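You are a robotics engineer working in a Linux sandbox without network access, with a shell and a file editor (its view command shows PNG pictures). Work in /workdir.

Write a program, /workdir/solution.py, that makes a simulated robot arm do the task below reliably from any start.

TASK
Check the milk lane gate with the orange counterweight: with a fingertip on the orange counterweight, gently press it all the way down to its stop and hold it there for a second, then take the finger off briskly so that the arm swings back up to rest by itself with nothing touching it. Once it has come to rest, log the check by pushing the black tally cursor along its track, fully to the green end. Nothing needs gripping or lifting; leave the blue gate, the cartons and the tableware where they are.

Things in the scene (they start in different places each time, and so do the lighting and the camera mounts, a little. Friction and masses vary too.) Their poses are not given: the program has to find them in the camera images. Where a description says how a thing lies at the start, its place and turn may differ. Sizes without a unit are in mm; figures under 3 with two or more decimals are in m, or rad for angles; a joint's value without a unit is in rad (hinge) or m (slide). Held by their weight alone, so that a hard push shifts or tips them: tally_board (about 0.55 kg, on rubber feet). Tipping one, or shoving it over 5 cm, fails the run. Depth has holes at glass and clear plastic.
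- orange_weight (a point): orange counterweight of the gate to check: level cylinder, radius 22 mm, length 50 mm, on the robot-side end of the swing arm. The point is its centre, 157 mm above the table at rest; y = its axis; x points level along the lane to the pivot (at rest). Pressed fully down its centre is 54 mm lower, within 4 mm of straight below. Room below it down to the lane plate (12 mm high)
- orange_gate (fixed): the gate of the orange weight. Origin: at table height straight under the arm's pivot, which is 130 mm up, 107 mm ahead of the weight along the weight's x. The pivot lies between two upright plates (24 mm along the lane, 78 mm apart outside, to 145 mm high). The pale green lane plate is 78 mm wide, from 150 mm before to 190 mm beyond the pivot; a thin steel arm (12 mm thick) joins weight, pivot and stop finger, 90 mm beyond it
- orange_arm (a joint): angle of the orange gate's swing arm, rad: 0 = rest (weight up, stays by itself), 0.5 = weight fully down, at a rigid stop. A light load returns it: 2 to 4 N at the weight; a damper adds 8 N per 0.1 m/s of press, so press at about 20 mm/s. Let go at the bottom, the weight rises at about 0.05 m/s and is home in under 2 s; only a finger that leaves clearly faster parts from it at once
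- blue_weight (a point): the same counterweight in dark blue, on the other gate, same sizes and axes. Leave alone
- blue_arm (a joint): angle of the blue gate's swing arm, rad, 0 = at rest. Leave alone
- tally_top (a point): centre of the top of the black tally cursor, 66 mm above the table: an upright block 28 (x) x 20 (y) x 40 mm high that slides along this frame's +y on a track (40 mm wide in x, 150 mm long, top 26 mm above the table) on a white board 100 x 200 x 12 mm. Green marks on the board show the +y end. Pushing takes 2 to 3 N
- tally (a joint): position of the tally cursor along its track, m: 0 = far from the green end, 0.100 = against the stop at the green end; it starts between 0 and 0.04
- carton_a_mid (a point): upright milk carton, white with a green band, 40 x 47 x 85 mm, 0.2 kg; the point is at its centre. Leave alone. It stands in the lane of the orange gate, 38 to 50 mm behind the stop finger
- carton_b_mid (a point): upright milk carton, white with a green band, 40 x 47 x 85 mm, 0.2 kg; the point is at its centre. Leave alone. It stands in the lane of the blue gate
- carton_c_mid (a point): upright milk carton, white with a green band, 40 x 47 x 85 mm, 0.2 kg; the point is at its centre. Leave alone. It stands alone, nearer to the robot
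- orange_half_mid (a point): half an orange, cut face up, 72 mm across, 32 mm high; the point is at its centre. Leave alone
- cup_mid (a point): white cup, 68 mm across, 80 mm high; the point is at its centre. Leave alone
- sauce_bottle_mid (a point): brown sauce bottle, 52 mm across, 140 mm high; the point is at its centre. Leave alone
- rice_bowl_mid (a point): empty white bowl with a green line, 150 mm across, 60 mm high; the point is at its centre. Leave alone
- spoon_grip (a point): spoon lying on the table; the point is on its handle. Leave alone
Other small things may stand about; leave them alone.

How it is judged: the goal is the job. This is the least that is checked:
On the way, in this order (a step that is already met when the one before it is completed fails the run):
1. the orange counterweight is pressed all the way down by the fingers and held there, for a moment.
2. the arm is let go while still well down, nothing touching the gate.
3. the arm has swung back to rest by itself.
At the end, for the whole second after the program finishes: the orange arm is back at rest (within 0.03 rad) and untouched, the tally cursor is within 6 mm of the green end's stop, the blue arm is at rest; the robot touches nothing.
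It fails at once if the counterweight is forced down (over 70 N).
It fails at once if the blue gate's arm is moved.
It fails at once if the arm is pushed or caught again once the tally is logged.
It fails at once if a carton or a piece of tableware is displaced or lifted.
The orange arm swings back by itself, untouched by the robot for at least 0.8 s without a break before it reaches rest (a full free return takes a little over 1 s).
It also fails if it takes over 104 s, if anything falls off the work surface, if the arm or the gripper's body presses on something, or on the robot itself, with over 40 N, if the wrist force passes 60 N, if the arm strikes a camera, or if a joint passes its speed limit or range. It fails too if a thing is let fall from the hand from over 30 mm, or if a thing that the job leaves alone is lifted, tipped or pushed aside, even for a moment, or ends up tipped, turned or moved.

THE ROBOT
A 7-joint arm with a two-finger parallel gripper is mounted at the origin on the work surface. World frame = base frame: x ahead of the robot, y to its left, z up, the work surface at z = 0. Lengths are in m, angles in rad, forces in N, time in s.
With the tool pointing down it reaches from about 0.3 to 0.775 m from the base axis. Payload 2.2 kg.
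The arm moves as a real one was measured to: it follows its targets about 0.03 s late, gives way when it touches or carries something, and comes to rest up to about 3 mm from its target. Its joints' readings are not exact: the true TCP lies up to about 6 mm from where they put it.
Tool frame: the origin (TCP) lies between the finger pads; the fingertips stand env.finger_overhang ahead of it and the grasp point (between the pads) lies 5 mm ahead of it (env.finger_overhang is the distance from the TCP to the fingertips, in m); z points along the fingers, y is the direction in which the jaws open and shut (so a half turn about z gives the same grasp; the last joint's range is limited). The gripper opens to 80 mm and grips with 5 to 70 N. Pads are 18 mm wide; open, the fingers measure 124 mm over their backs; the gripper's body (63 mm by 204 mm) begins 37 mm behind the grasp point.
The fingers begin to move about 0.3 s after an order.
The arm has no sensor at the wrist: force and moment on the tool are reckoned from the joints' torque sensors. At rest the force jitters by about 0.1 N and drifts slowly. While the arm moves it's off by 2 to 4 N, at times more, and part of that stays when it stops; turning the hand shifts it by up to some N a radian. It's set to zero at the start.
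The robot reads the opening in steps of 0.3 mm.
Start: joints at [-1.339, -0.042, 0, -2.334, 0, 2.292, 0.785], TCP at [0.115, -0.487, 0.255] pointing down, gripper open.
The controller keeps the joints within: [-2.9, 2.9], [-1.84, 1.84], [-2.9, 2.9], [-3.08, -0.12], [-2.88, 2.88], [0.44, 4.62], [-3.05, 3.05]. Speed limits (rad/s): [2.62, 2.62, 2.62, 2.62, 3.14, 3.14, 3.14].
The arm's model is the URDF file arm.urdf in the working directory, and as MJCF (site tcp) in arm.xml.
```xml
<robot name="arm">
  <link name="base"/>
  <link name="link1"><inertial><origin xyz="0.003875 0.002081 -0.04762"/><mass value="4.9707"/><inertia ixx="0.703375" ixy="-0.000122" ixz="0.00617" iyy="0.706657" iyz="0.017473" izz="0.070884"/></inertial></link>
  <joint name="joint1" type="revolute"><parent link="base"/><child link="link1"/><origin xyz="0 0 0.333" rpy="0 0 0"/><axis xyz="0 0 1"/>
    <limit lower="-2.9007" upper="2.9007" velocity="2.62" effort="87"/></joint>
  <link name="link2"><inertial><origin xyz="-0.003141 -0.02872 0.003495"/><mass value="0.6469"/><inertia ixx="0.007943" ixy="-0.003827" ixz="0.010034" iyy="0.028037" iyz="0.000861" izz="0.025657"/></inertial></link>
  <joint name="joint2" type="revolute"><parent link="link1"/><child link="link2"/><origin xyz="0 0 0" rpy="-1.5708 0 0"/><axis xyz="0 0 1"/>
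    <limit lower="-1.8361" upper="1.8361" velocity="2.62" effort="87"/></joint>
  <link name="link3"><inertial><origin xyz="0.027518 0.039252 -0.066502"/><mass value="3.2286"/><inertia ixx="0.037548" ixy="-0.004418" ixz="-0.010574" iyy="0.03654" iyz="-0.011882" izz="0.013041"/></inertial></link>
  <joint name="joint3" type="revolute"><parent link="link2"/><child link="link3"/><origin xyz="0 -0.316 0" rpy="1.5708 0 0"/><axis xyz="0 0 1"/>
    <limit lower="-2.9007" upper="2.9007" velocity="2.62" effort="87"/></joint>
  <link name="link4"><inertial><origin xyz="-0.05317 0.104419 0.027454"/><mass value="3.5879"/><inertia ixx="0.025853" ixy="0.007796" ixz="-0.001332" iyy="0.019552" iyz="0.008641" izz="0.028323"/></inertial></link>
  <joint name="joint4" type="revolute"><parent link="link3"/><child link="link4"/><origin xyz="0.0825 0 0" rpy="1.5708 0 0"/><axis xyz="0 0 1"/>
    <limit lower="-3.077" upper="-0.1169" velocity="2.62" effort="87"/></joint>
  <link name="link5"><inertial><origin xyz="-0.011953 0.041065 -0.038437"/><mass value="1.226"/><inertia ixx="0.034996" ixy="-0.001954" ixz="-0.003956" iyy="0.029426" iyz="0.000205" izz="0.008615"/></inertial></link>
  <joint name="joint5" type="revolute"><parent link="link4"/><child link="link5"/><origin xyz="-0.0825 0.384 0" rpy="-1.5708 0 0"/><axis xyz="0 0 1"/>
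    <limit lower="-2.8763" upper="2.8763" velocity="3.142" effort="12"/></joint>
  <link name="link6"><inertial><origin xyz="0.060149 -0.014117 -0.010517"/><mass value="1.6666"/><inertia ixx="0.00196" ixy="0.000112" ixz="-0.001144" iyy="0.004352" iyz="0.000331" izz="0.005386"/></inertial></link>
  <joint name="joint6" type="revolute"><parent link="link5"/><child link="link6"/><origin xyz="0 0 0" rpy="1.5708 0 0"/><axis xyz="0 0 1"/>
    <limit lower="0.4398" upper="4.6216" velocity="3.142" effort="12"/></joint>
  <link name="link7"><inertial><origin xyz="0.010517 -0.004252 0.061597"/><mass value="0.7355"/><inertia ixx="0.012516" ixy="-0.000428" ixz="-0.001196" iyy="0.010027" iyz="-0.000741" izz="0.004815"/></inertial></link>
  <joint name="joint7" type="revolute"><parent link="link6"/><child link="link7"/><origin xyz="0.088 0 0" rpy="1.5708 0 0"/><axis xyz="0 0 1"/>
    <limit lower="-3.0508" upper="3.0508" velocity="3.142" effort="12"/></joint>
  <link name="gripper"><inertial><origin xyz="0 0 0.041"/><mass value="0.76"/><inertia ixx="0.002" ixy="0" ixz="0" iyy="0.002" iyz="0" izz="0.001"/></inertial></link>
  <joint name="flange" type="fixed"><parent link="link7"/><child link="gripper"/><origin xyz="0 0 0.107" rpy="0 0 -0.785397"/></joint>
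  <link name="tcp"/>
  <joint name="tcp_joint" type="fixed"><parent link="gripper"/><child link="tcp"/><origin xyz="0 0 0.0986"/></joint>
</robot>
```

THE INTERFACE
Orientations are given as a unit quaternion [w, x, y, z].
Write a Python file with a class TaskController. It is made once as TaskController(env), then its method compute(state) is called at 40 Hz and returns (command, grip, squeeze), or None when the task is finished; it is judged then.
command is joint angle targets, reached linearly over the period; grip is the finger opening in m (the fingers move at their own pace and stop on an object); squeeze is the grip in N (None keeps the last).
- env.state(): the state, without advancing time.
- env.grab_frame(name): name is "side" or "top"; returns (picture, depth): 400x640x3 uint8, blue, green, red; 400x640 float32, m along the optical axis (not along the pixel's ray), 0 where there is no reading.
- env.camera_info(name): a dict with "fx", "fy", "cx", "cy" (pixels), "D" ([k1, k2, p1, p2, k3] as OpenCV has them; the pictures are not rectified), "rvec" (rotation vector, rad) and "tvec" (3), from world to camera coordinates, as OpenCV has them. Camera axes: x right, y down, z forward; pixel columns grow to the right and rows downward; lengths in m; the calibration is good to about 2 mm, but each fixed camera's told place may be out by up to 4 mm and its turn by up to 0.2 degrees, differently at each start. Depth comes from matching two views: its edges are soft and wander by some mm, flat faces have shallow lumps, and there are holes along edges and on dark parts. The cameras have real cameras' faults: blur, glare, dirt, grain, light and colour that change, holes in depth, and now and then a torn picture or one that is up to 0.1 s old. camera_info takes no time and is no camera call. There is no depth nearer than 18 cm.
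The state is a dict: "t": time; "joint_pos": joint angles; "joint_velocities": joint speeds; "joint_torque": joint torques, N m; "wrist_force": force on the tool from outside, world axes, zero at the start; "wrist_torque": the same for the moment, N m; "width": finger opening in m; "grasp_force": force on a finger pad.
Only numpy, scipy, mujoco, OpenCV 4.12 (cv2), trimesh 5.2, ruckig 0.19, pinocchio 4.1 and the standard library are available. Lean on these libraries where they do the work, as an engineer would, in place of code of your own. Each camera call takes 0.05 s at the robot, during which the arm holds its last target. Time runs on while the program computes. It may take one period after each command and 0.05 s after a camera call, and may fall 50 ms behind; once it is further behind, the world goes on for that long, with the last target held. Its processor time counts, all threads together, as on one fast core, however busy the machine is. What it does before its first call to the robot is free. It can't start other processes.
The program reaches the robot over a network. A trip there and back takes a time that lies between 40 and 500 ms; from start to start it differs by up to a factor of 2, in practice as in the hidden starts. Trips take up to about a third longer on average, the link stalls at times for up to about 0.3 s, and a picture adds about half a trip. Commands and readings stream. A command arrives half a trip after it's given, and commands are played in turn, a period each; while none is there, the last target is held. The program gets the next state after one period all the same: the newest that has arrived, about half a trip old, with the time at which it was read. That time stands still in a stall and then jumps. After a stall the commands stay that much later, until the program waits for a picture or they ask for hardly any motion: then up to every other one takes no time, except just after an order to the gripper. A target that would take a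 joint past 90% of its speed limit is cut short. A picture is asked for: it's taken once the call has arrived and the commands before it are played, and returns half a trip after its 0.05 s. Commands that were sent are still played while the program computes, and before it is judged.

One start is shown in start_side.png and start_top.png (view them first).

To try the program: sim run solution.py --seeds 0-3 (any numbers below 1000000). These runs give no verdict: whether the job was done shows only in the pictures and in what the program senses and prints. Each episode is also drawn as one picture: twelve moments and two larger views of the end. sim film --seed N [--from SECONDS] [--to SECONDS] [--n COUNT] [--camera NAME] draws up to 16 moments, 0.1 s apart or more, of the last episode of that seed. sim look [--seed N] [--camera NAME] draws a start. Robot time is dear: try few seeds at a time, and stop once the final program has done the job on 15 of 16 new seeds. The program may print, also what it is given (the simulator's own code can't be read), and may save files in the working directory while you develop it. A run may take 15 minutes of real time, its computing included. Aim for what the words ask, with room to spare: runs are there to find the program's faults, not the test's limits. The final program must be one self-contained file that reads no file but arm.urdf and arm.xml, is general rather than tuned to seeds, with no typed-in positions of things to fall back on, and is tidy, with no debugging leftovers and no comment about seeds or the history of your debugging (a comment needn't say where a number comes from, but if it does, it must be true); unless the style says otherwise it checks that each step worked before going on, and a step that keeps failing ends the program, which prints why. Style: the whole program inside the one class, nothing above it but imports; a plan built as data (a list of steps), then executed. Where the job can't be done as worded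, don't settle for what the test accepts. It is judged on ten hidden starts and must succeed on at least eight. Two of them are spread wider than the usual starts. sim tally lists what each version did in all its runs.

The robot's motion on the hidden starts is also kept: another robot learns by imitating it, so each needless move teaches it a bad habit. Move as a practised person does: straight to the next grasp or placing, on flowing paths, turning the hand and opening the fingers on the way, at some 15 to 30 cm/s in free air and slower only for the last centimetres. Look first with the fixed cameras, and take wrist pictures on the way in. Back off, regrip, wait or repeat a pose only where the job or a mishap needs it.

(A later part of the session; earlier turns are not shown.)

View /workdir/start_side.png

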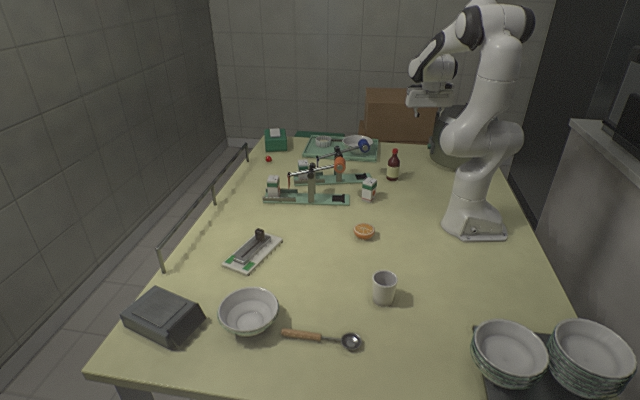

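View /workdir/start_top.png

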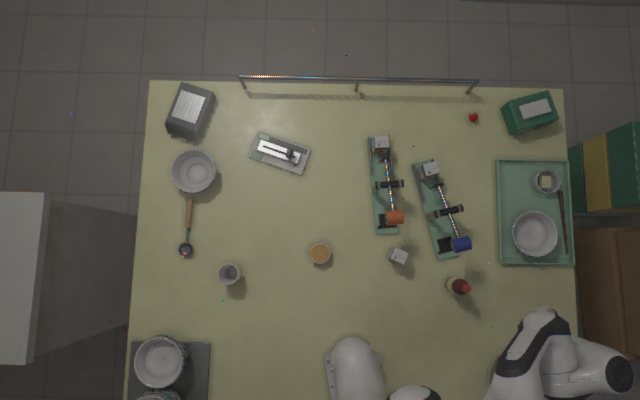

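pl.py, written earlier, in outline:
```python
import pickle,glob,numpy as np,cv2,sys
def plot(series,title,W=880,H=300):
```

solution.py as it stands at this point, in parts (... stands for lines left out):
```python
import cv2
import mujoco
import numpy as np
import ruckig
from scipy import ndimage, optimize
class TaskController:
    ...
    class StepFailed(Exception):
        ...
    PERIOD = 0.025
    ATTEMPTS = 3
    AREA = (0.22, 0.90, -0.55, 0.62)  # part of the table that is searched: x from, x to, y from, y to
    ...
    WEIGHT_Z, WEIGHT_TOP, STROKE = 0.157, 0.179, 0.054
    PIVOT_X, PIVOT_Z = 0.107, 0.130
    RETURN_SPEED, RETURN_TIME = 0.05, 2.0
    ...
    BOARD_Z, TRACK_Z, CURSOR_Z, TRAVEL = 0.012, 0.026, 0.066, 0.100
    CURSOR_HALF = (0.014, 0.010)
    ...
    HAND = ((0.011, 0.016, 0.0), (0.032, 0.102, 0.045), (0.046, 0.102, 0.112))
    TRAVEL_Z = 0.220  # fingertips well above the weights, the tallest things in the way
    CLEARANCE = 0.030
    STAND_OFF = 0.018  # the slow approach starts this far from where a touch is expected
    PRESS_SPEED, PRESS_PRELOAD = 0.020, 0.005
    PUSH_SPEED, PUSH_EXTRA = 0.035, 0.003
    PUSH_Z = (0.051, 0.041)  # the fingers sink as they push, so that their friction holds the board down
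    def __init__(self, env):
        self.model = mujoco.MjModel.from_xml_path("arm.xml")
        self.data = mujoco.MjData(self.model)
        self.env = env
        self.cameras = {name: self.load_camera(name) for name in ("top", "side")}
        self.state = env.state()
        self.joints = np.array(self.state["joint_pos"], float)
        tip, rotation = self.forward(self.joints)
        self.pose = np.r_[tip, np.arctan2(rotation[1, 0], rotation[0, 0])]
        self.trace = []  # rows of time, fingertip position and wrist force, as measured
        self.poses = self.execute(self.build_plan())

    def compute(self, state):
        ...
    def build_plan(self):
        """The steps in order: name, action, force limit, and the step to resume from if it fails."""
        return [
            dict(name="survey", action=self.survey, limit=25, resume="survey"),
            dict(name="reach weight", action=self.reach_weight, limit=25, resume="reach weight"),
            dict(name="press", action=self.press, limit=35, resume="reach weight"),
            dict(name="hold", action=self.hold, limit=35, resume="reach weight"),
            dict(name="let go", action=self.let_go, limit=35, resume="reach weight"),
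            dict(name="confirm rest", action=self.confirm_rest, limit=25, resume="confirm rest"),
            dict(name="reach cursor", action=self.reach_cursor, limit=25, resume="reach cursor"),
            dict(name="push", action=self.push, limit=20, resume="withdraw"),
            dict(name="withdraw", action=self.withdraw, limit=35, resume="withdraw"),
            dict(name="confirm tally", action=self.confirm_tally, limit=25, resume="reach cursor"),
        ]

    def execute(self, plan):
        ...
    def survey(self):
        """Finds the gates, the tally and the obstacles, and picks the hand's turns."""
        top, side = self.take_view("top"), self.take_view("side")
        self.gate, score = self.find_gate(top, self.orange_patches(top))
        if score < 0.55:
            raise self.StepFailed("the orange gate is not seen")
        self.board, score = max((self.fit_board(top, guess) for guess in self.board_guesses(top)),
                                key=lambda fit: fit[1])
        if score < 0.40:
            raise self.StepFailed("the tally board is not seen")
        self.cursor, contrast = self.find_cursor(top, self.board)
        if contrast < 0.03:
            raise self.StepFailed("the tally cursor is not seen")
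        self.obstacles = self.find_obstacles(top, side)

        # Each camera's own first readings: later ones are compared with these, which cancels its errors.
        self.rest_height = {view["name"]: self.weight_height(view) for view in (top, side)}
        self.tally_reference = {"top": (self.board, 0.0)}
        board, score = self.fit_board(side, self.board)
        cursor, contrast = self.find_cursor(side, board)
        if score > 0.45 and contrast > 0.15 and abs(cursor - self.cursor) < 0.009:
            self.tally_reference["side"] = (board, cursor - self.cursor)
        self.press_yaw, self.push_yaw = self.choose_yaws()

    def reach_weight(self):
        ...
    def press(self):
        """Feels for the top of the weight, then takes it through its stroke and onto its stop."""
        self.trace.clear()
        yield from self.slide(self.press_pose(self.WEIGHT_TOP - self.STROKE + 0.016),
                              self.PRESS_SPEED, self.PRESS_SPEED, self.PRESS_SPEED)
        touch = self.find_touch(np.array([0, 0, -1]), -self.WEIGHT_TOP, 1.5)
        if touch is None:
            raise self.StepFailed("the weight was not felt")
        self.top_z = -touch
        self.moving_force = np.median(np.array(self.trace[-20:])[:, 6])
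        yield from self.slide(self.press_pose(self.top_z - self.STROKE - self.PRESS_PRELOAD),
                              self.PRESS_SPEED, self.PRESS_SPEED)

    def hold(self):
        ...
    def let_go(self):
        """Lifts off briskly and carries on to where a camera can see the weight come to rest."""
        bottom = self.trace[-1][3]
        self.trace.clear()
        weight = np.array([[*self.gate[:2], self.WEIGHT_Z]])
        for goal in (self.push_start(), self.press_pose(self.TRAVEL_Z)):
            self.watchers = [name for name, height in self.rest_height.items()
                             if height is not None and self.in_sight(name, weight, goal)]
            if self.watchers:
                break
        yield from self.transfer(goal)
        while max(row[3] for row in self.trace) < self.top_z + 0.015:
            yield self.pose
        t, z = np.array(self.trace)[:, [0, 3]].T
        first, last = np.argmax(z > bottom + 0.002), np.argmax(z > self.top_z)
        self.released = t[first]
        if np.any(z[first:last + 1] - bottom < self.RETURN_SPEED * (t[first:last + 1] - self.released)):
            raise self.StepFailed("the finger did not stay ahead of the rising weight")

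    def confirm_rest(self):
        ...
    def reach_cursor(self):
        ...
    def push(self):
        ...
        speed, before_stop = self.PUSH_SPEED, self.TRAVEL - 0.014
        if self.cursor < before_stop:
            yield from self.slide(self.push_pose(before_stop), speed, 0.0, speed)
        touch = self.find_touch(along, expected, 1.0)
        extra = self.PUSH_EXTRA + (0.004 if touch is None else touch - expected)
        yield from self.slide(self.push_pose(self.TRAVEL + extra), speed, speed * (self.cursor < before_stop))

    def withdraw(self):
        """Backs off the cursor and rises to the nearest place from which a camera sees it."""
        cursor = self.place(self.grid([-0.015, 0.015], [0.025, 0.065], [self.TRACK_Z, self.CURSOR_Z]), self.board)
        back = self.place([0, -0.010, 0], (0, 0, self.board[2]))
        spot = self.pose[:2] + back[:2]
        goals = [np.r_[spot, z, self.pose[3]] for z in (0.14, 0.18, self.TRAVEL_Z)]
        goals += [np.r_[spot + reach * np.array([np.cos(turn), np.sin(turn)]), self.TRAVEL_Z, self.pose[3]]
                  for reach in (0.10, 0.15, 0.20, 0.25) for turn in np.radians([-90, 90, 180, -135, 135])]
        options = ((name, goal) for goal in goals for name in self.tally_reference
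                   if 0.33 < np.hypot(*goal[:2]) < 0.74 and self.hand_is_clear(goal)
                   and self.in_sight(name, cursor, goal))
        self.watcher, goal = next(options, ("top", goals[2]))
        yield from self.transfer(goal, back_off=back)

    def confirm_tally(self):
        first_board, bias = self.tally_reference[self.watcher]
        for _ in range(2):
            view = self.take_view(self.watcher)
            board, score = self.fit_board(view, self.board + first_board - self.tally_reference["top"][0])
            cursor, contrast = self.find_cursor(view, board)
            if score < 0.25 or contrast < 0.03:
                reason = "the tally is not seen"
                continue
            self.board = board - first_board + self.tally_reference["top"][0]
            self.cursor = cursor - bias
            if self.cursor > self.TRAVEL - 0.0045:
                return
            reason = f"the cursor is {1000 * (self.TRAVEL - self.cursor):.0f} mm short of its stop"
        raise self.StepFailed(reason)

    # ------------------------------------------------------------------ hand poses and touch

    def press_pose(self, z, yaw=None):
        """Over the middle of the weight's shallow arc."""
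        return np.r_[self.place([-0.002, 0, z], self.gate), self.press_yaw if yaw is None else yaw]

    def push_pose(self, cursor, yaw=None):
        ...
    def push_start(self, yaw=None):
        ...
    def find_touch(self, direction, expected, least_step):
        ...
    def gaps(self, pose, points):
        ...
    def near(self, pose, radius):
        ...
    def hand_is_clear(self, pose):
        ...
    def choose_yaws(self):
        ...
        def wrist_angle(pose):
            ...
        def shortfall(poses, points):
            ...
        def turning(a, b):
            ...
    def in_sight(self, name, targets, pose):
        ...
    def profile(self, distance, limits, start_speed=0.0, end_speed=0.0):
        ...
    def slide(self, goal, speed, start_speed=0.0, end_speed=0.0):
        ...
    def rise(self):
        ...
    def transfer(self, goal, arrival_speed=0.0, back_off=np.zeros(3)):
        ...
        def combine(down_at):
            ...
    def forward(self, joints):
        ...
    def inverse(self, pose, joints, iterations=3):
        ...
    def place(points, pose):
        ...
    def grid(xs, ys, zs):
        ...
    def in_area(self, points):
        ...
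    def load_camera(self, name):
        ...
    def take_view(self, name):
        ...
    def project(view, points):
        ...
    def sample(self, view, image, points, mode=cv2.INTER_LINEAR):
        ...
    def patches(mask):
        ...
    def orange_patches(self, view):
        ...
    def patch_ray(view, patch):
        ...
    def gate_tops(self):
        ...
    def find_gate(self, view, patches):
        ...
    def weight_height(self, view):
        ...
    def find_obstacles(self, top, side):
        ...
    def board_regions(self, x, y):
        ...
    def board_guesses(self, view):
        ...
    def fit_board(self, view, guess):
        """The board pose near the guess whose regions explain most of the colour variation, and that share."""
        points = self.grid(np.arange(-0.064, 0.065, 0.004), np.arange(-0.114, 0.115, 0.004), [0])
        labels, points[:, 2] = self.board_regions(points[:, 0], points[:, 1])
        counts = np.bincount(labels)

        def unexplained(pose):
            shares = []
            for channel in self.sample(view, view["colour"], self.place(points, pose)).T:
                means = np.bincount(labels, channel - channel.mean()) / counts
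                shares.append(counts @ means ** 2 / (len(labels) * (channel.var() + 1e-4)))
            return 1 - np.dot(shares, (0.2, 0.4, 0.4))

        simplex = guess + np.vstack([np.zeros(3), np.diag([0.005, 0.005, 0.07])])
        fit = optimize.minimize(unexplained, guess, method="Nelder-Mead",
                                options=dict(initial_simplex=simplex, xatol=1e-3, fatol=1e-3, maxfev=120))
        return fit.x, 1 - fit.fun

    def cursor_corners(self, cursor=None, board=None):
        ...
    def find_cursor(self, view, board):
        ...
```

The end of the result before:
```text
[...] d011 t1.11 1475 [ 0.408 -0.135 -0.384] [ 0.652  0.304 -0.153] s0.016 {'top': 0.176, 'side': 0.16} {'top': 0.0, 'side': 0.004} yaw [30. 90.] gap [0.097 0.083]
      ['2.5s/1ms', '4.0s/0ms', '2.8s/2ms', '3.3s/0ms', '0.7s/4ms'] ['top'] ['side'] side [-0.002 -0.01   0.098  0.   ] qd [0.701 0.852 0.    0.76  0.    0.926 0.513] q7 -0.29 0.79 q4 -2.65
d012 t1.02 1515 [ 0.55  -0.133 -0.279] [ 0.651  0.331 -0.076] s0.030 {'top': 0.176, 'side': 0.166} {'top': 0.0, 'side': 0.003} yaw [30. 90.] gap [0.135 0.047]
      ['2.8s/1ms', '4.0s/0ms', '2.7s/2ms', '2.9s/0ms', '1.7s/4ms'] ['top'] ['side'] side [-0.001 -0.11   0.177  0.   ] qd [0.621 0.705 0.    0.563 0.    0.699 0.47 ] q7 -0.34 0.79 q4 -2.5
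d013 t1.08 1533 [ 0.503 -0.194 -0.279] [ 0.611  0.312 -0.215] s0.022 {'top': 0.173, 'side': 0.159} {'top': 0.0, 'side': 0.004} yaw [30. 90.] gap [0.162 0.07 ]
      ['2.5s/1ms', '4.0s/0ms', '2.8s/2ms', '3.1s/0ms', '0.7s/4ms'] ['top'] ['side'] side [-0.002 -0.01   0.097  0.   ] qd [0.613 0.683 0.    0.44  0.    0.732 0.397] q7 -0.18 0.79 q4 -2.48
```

```bash
cd /workdir; python3 - <<'E'
s=open('solution.py').read()
def rep(a,b):
    global s
    assert s.count(a)==1,a
    s=s.replace(a,b)
rep("self.grid(np.arange(-0.064, 0.065, 0.004), np.arange(-0.114, 0.115, 0.004), [0])","self.grid(np.arange(-31, 32, 2) * 0.0021, np.arange(-113, 114, 2) * 0.001, [0])")
rep('''            dict(name="confirm tally",''','''            dict(name="read tally", action=self.read_tally, limit=25, resume="withdraw"),
            dict(name="confirm tally",''')
a=s.index("        self.trace.clear()\n        along ="); b=s.index("    def withdraw")
s=s[:a]+'''        speed = 0.0
        if self.cursor < 0.6 * self.TRAVEL:
            self.trace.clear()
            speed = self.PUSH_SPEED
            yield from self.slide(self.push_pose(self.TRAVEL - self.STAND_OFF), speed, end_speed=speed)
            along = self.place([0, 1, 0], (0, 0, self.board[2]))
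            expected = self.push_pose(self.cursor)[:3] @ along
            touch = self.find_touch(along, expected, 1.0)
            if touch is not None:
                self.touch_offset = touch - expected
        goal = self.push_pose(self.TRAVEL + self.touch_offset + self.PUSH_EXTRA)
        yield from self.slide(goal, self.PUSH_SPEED, start_speed=speed)

'''+s[b:]
a=s.index("    def confirm_tally"); b=s.index("    # ------------------------------------------------------------------ hand poses")
s=s[:a]+'''    def read_tally(self):
        """Updates the board's pose and the cursor's place from a picture."""
        board_bias, cursor_bias = self.tally_bias[self.watcher]
        view = self.take_view(self.watcher)
        board, score = self.fit_board(view, self.board + board_bias)
        cursor, contrast = self.find_cursor(view, board)
        if score < 0.25 or contrast < 0.03:
            self.tally_bias.pop("side", None)
            raise self.StepFailed(f"the {self.watcher} camera does not show the tally")
        self.board, self.cursor = board - board_bias, cursor - cursor_bias

    def confirm_tally(self):
        short = self.TRAVEL - self.cursor
        if short > 0.0045:
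            raise self.StepFailed(f"the cursor is {1000 * short:.0f} mm short of its stop")

'''+s[b:]
rep('''self.tally_reference = {"top": (self.board, 0.0)}''','''self.tally_bias = {"top": (np.zeros(3), 0.0)}''')
rep('''self.tally_reference["side"] = (board, cursor - self.cursor)''','''self.tally_bias["side"] = (board - self.board, cursor - self.cursor)''')
s=s.replace("tally_reference","tally_bias")
rep('''        self.poses = self.execute''','''        self.touch_offset = 0.0  # how much further along the track the cursor is felt than seen
        self.poses = self.execute''')
open('solution.py','w').write(s)
E
sed -i 's/tally_reference/tally_bias/' off.py; python3 off.py | grep ^d | cut -c1-200
cat > wrap.txt <<'E'


Base = TaskController
class TaskController(Base):
    def build_plan(s):
        s.log=[]; s.tag=''; s.views=[]; s.T=[]
        plan=Base.build_plan(s)
        def w(st,a):
            def f():
                s.tag=st['name']; s.T.append('%s %.1f'%(s.tag,s.state['t']))
                if s.tag=='reach weight' and not hasattr(s,'B0'): s.B0=s.board.copy(); s.s0=s.cursor
                return a()
            return f
        for st in plan: st['action']=w(st,st['action'])
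        g=s.env.grab_frame
        class E:
            finger_overhang=s.env.finger_overhang
            def grab_frame(_,n):
                r=g(n); s.views.append((n,s.tag,r)); return r
        s.infos={n:s.env.camera_info(n) for n in('top','side')}; s.st0=s.state
        s.env=E()
        return plan
    def weight_height(s,v):
        h=Base.weight_height(s,v)
        if s.tag!='survey': print('rest check',v['name'],h and s.rest_height[v['name']] and round(1e3*(h-s.rest_height[v['name']]),1))
        return h
    def compute(s,state):
        r=Base.compute(s,state)
        s.log.append((s.tag,state['t'],s.pose.copy(),s.trace[-1][1:4] if s.trace else s.forward(state['joint_pos'])[0],state['wrist_force']))
        if r is None:
            import pickle
            d=s.place(np.r_[s.board[:2]-s.B0[:2],0],(0,0,-s.B0[2]))*1e3
            print('id %.4f top_z %.1f offset %.1f s0 %.0f s_end %.0f (%s) board moved %.1f %.1f'%(s.gate[0],s.top_z*1e3,s.touch_offset*1e3,s.s0*1e3,s.cursor*1e3,getattr(s,'watcher',0),d[0],d[1]))
            print(' | '.join(s.T))
            pickle.dump((s.log,(s.gate,s.B0,s.s0),(s.views,s.infos,s.st0,s.touch_offset,s.top_z)),open('logs/r%.4f.pkl'%s.gate[0],'wb'))
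        return r
E
cat solution.py wrap.txt > dev.py; sim run dev.py --seeds 0-3
```

```text
d000 t1.41 1524 [ 0.485 -0.312 -0.105] [ 0.538  0.202 -0.499] s0.036 {'top': 0.176, 'side': 0.151} {'top': 0.0, 'side': 0.001} yaw [ 0. 90.] gap [0.06  0.104]
d001 t1.02 1555 [ 0.553 -0.081  0.035] [0.514 0.212 0.005] s0.021 {'top': 0.174, 'side': 0.162} {'top': 0.0, 'side': 0.005} yaw [-30. -90.] gap [0.065 0.083]
d002 t1.14 1596 [ 0.483 -0.241 -0.314] [0.48 0.05 0.05] s0.019 {'top': 0.176, 'side': 0.159} {'top': 0.0} yaw [-30. -90.] gap [0.079 0.083]
d003 t1.70 1524 [0.47  0.27  0.209] [ 0.597 -0.219 -0.093] s0.009 {'top': 0.176, 'side': 0.159} {'top': 0.0} yaw [-30. -90.] gap [0.146 0.047]
d004 t1.35 1394 [ 0.468 -0.034 -0.349] [0.645 0.211 0.119] s0.029 {'top': 0.175, 'side': 0.158} {'top': 0.0, 'side': 0.005} yaw [-30. -90.] gap [0.122 0.18 ]
d005 t1.07 1572 [ 0.447  0.278 -0.559] [ 0.558 -0.186  0.101] s0.012 {'top': 0.178, 'side': 0.159} {'top': 0.0} yaw [  0. -90.] gap [0.107 0.075]
d006 t1.15 1516 [ 0.392  0.235 -0.105] [ 0.617 -0.019 -0.487] s0.022 {'top': 0.177, 'side': 0.165} {'top': 0.0, 'side': 0.0} yaw [30. 90.] gap [0.129 0.103]
d007 t1.80 1476 [ 0.451 -0.205  0.105] [0.602 0.356 0.024] s0.029 {'top': 0.176, 'side': 0.161} {'top': 0.0, 'side': 0.005} yaw [-90. -75.] gap [0.164 0.079]
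d008 t1.09 1672 [ 0.423 -0.317 -0.14 ] [0.61  0.096 0.492] s0.004 {'top': 0.175, 'side': 0.166} {'top': 0.0, 'side': 0.004} yaw [-30. -90.] gap [0.214 0.11 ]
d009 t1.04 1407 [ 0.475 -0.375  0.279] [ 0.528  0.344 -0.526] s0.012 {'top': 0.175, 'side': 0.148} {'top': 0.0, 'side': 0.005} yaw [-30.  90.] gap [0.065 0.078]
d010 t0.82 1484 [ 0.363  0.293 -0.663] [ 0.6   -0.046 -0.483] s0.028 {'top': 0.175, 'side': 0.156} {'top': 0.0} yaw [-15. -90.] gap [0.095 0.067]
d011 t0.84 1475 [ 0.408 -0.135 -0.384] [ 0.651  0.303 -0.158] s0.017 {'top': 0.176, 'side': 0.16} {'top': 0.0, 'side': 0.005} yaw [30. 90.] gap [0.096 0.084]
d012 t0.79 1515 [ 0.55  -0.133 -0.279] [ 0.65   0.33  -0.082] s0.031 {'top': 0.176, 'side': 0.166} {'top': 0.0, 'side': 0.004} yaw [30. 90.] gap [0.134 0.048]
d013 t0.85 1533 [ 0.503 -0.194 -0.279] [ 0.61   0.31  -0.216] s0.023 {'top': 0.173, 'side': 0.159} {'top': 0.0, 'side': 0.005} yaw [30. 90.] gap [0.162 0.071]
seed 0: ran (18.79 s, 0.66 s of it while the program computed)
  peaks (forces smoothed over 0.04 s; joint_speed as a share of its limit): {'wrist_N': 12.7, 'joint_speed': 0.33}
  printed:
    rest check top 0.3
    Gate checked and tally logged.
    id 0.4847 top_z 181.0 offset 2.5 s0 35 s_end 101 (side) board moved 0.0 2.5
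    survey 0.0 | reach weight 0.0 | press 4.1 | hold 8.0 | let go 9.3 | confirm rest 12.3 | reach cursor 12.3 | push 12.3 | withdraw 15.9 | read tally 16.6 | confirm tally 16.6
seed 1: ran (18.0 s, 0.61 s of it while the program computed)
  peaks (forces smoothed over 0.04 s; joint_speed as a share of its limit): {'wrist_N': 14.17, 'joint_speed': 0.58}
  printed:
    rest check top 2.2
    Gate checked and tally logged.
    id 0.5534 top_z 181.0 offset -4.0 s0 21 s_end 99 (side) board moved 0.1 2.1
    survey 0.0 | reach weight 0.0 | press 4.3 | hold 8.2 | let go 9.4 | confirm rest 11.4 | reach cursor 11.8 | push 11.8 | withdraw 15.4 | read tally 16.1 | confirm tally 16.1
seed 2: ran (35.78 s, 0.64 s of it while the program computed)
  peaks (forces smoothed over 0.04 s; joint_speed as a share of its limit): {'wrist_N': 13.19, 'joint_speed': 0.34}
  printed:
    rest check top 0.2
    confirm tally: the cursor is 97 mm short of its stop
    confirm tally: the cursor is 98 mm short of its stop
    confirm tally: the cursor is 96 mm short of its stop
    Giving up: 'confirm tally' failed 3 times.
    id 0.4468 top_z 180.5 offset -1.5 s0 12 s_end 4 (top) board moved -1.2 8.2
    survey 0.0 | reach weight 0.0 | press 5.2 | hold 9.1 | let go 10.3 | confirm rest 13.5 | reach cursor 13.5 | push 13.5 | withdraw 17.3 | read tally 19.0 | confirm tally 19.0 | reach cursor 19.0 | push 20.9 | withdraw 24.6 | read tally 26.3 | confirm tally 26.3 | reach cursor 26.3 | push 28.3 | withdraw 32.0 | read tally 33.6 | confirm tally 33.6
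seed 3: ran (20.61 s, 0.7 s of it while the program computed)
  peaks (forces smoothed over 0.04 s; joint_speed as a share of its limit): {'wrist_N': 15.89, 'joint_speed': 0.35}
  printed:
    rest check side -1.0
    Gate checked and tally logged.
    id 0.4685 top_z 181.0 offset 2.5 s0 29 s_end 100 (side) board moved 0.0 1.8
    survey 0.0 | reach weight 0.0 | press 4.5 | hold 8.3 | let go 9.6 | confirm rest 10.4 | reach cursor 12.2 | push 14.7 | withdraw 17.8 | read tally 18.4 | confirm tally 18.4
seed 0 drawn, picture: /workdir/pics/film_20_0.png
seed 1 drawn, picture: /workdir/pics/film_20_1.png
seed 2 drawn, picture: /workdir/pics/film_20_2.png
seed 3 drawn, picture: /workdir/pics/film_20_3.png
4 run
```

```bash
cd /workdir; cat > t4.py <<'E'
import pickle,sys,cv2,numpy as np
L,(g,B,s),(views,infos,*_)=pickle.load(open(sys.argv[1],'rb'))
ims=[]
from solution import TaskController as T
for n,tag,(im,D) in views:
    I=infos[n]; K=np.array([[I['fx'],0,I['cx']],[0,I['fy'],I['cy']],[0,0,1]])
    u,v=cv2.projectPoints(np.array([[B[0],B[1],.02]]),I['rvec'],I['tvec'],K,I['D'])[0].ravel().astype(int)
    a=im[v-40:v+40,u-55:u+55]; a=np.clip(a*(220/np.percentile(a,95)),0,255).astype('u1')
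    ims.append(cv2.resize(a,None,fx=5,fy=5,interpolation=cv2.INTER_CUBIC))
ims=(ims+[ims[0]*0]*6)[:6]
cv2.imwrite('o2.png',np.vstack([np.hstack(ims[:3]),np.hstack(ims[3:])]))
E
python3 t4.py logs/r0.4468.pkl
cat > pl2.py <<'E'
from pl import *
cols=[]
for f in sys.argv[1:]:
    L,(g,B,s),X=pickle.load(open(f,'rb'))
    tag=np.array([l[0] for l in L]);t,c,p,F=[np.array([l[i] for l in L]) for i in(1,2,3,4)]
    k=dict(W=440,H=260); r=[]
    m=np.isin(tag,['press','hold','let go']); r.append(plot([(t[m],F[m,i]) for i in range(3)],'press F '+f,**k))
    r.append(plot([(t,p[:,2]*1e3)],'z',**k))
    r.append(plot([(t[1:],np.linalg.norm(np.diff(c[:,:3],axis=0),axis=1)*40)],'cmd speed',**k))
    i=np.flatnonzero(tag=='push')[0]; j=np.flatnonzero(tag=='withdraw')[0]+15; m=slice(i,j)
    u=np.array([-np.sin(B[2]),np.cos(B[2]),0]);o=np.r_[B[:2],0]; y=(p[m]-o)@u*1e3; e=y<y.max()+1; e[y.argmax():]=False
    r.append(plot([(y[e],(-F[m]@u)[e]),(y[e],F[m,2][e])],'push touch %.1f'%((s-.071+X[3])*1e3),**k))
    cols.append(np.vstack(r))
cv2.imwrite('o.png',np.hstack(cols))
E
python3 pl2.py logs/r*
```

View /workdir/o2.png

View /workdir/o.png

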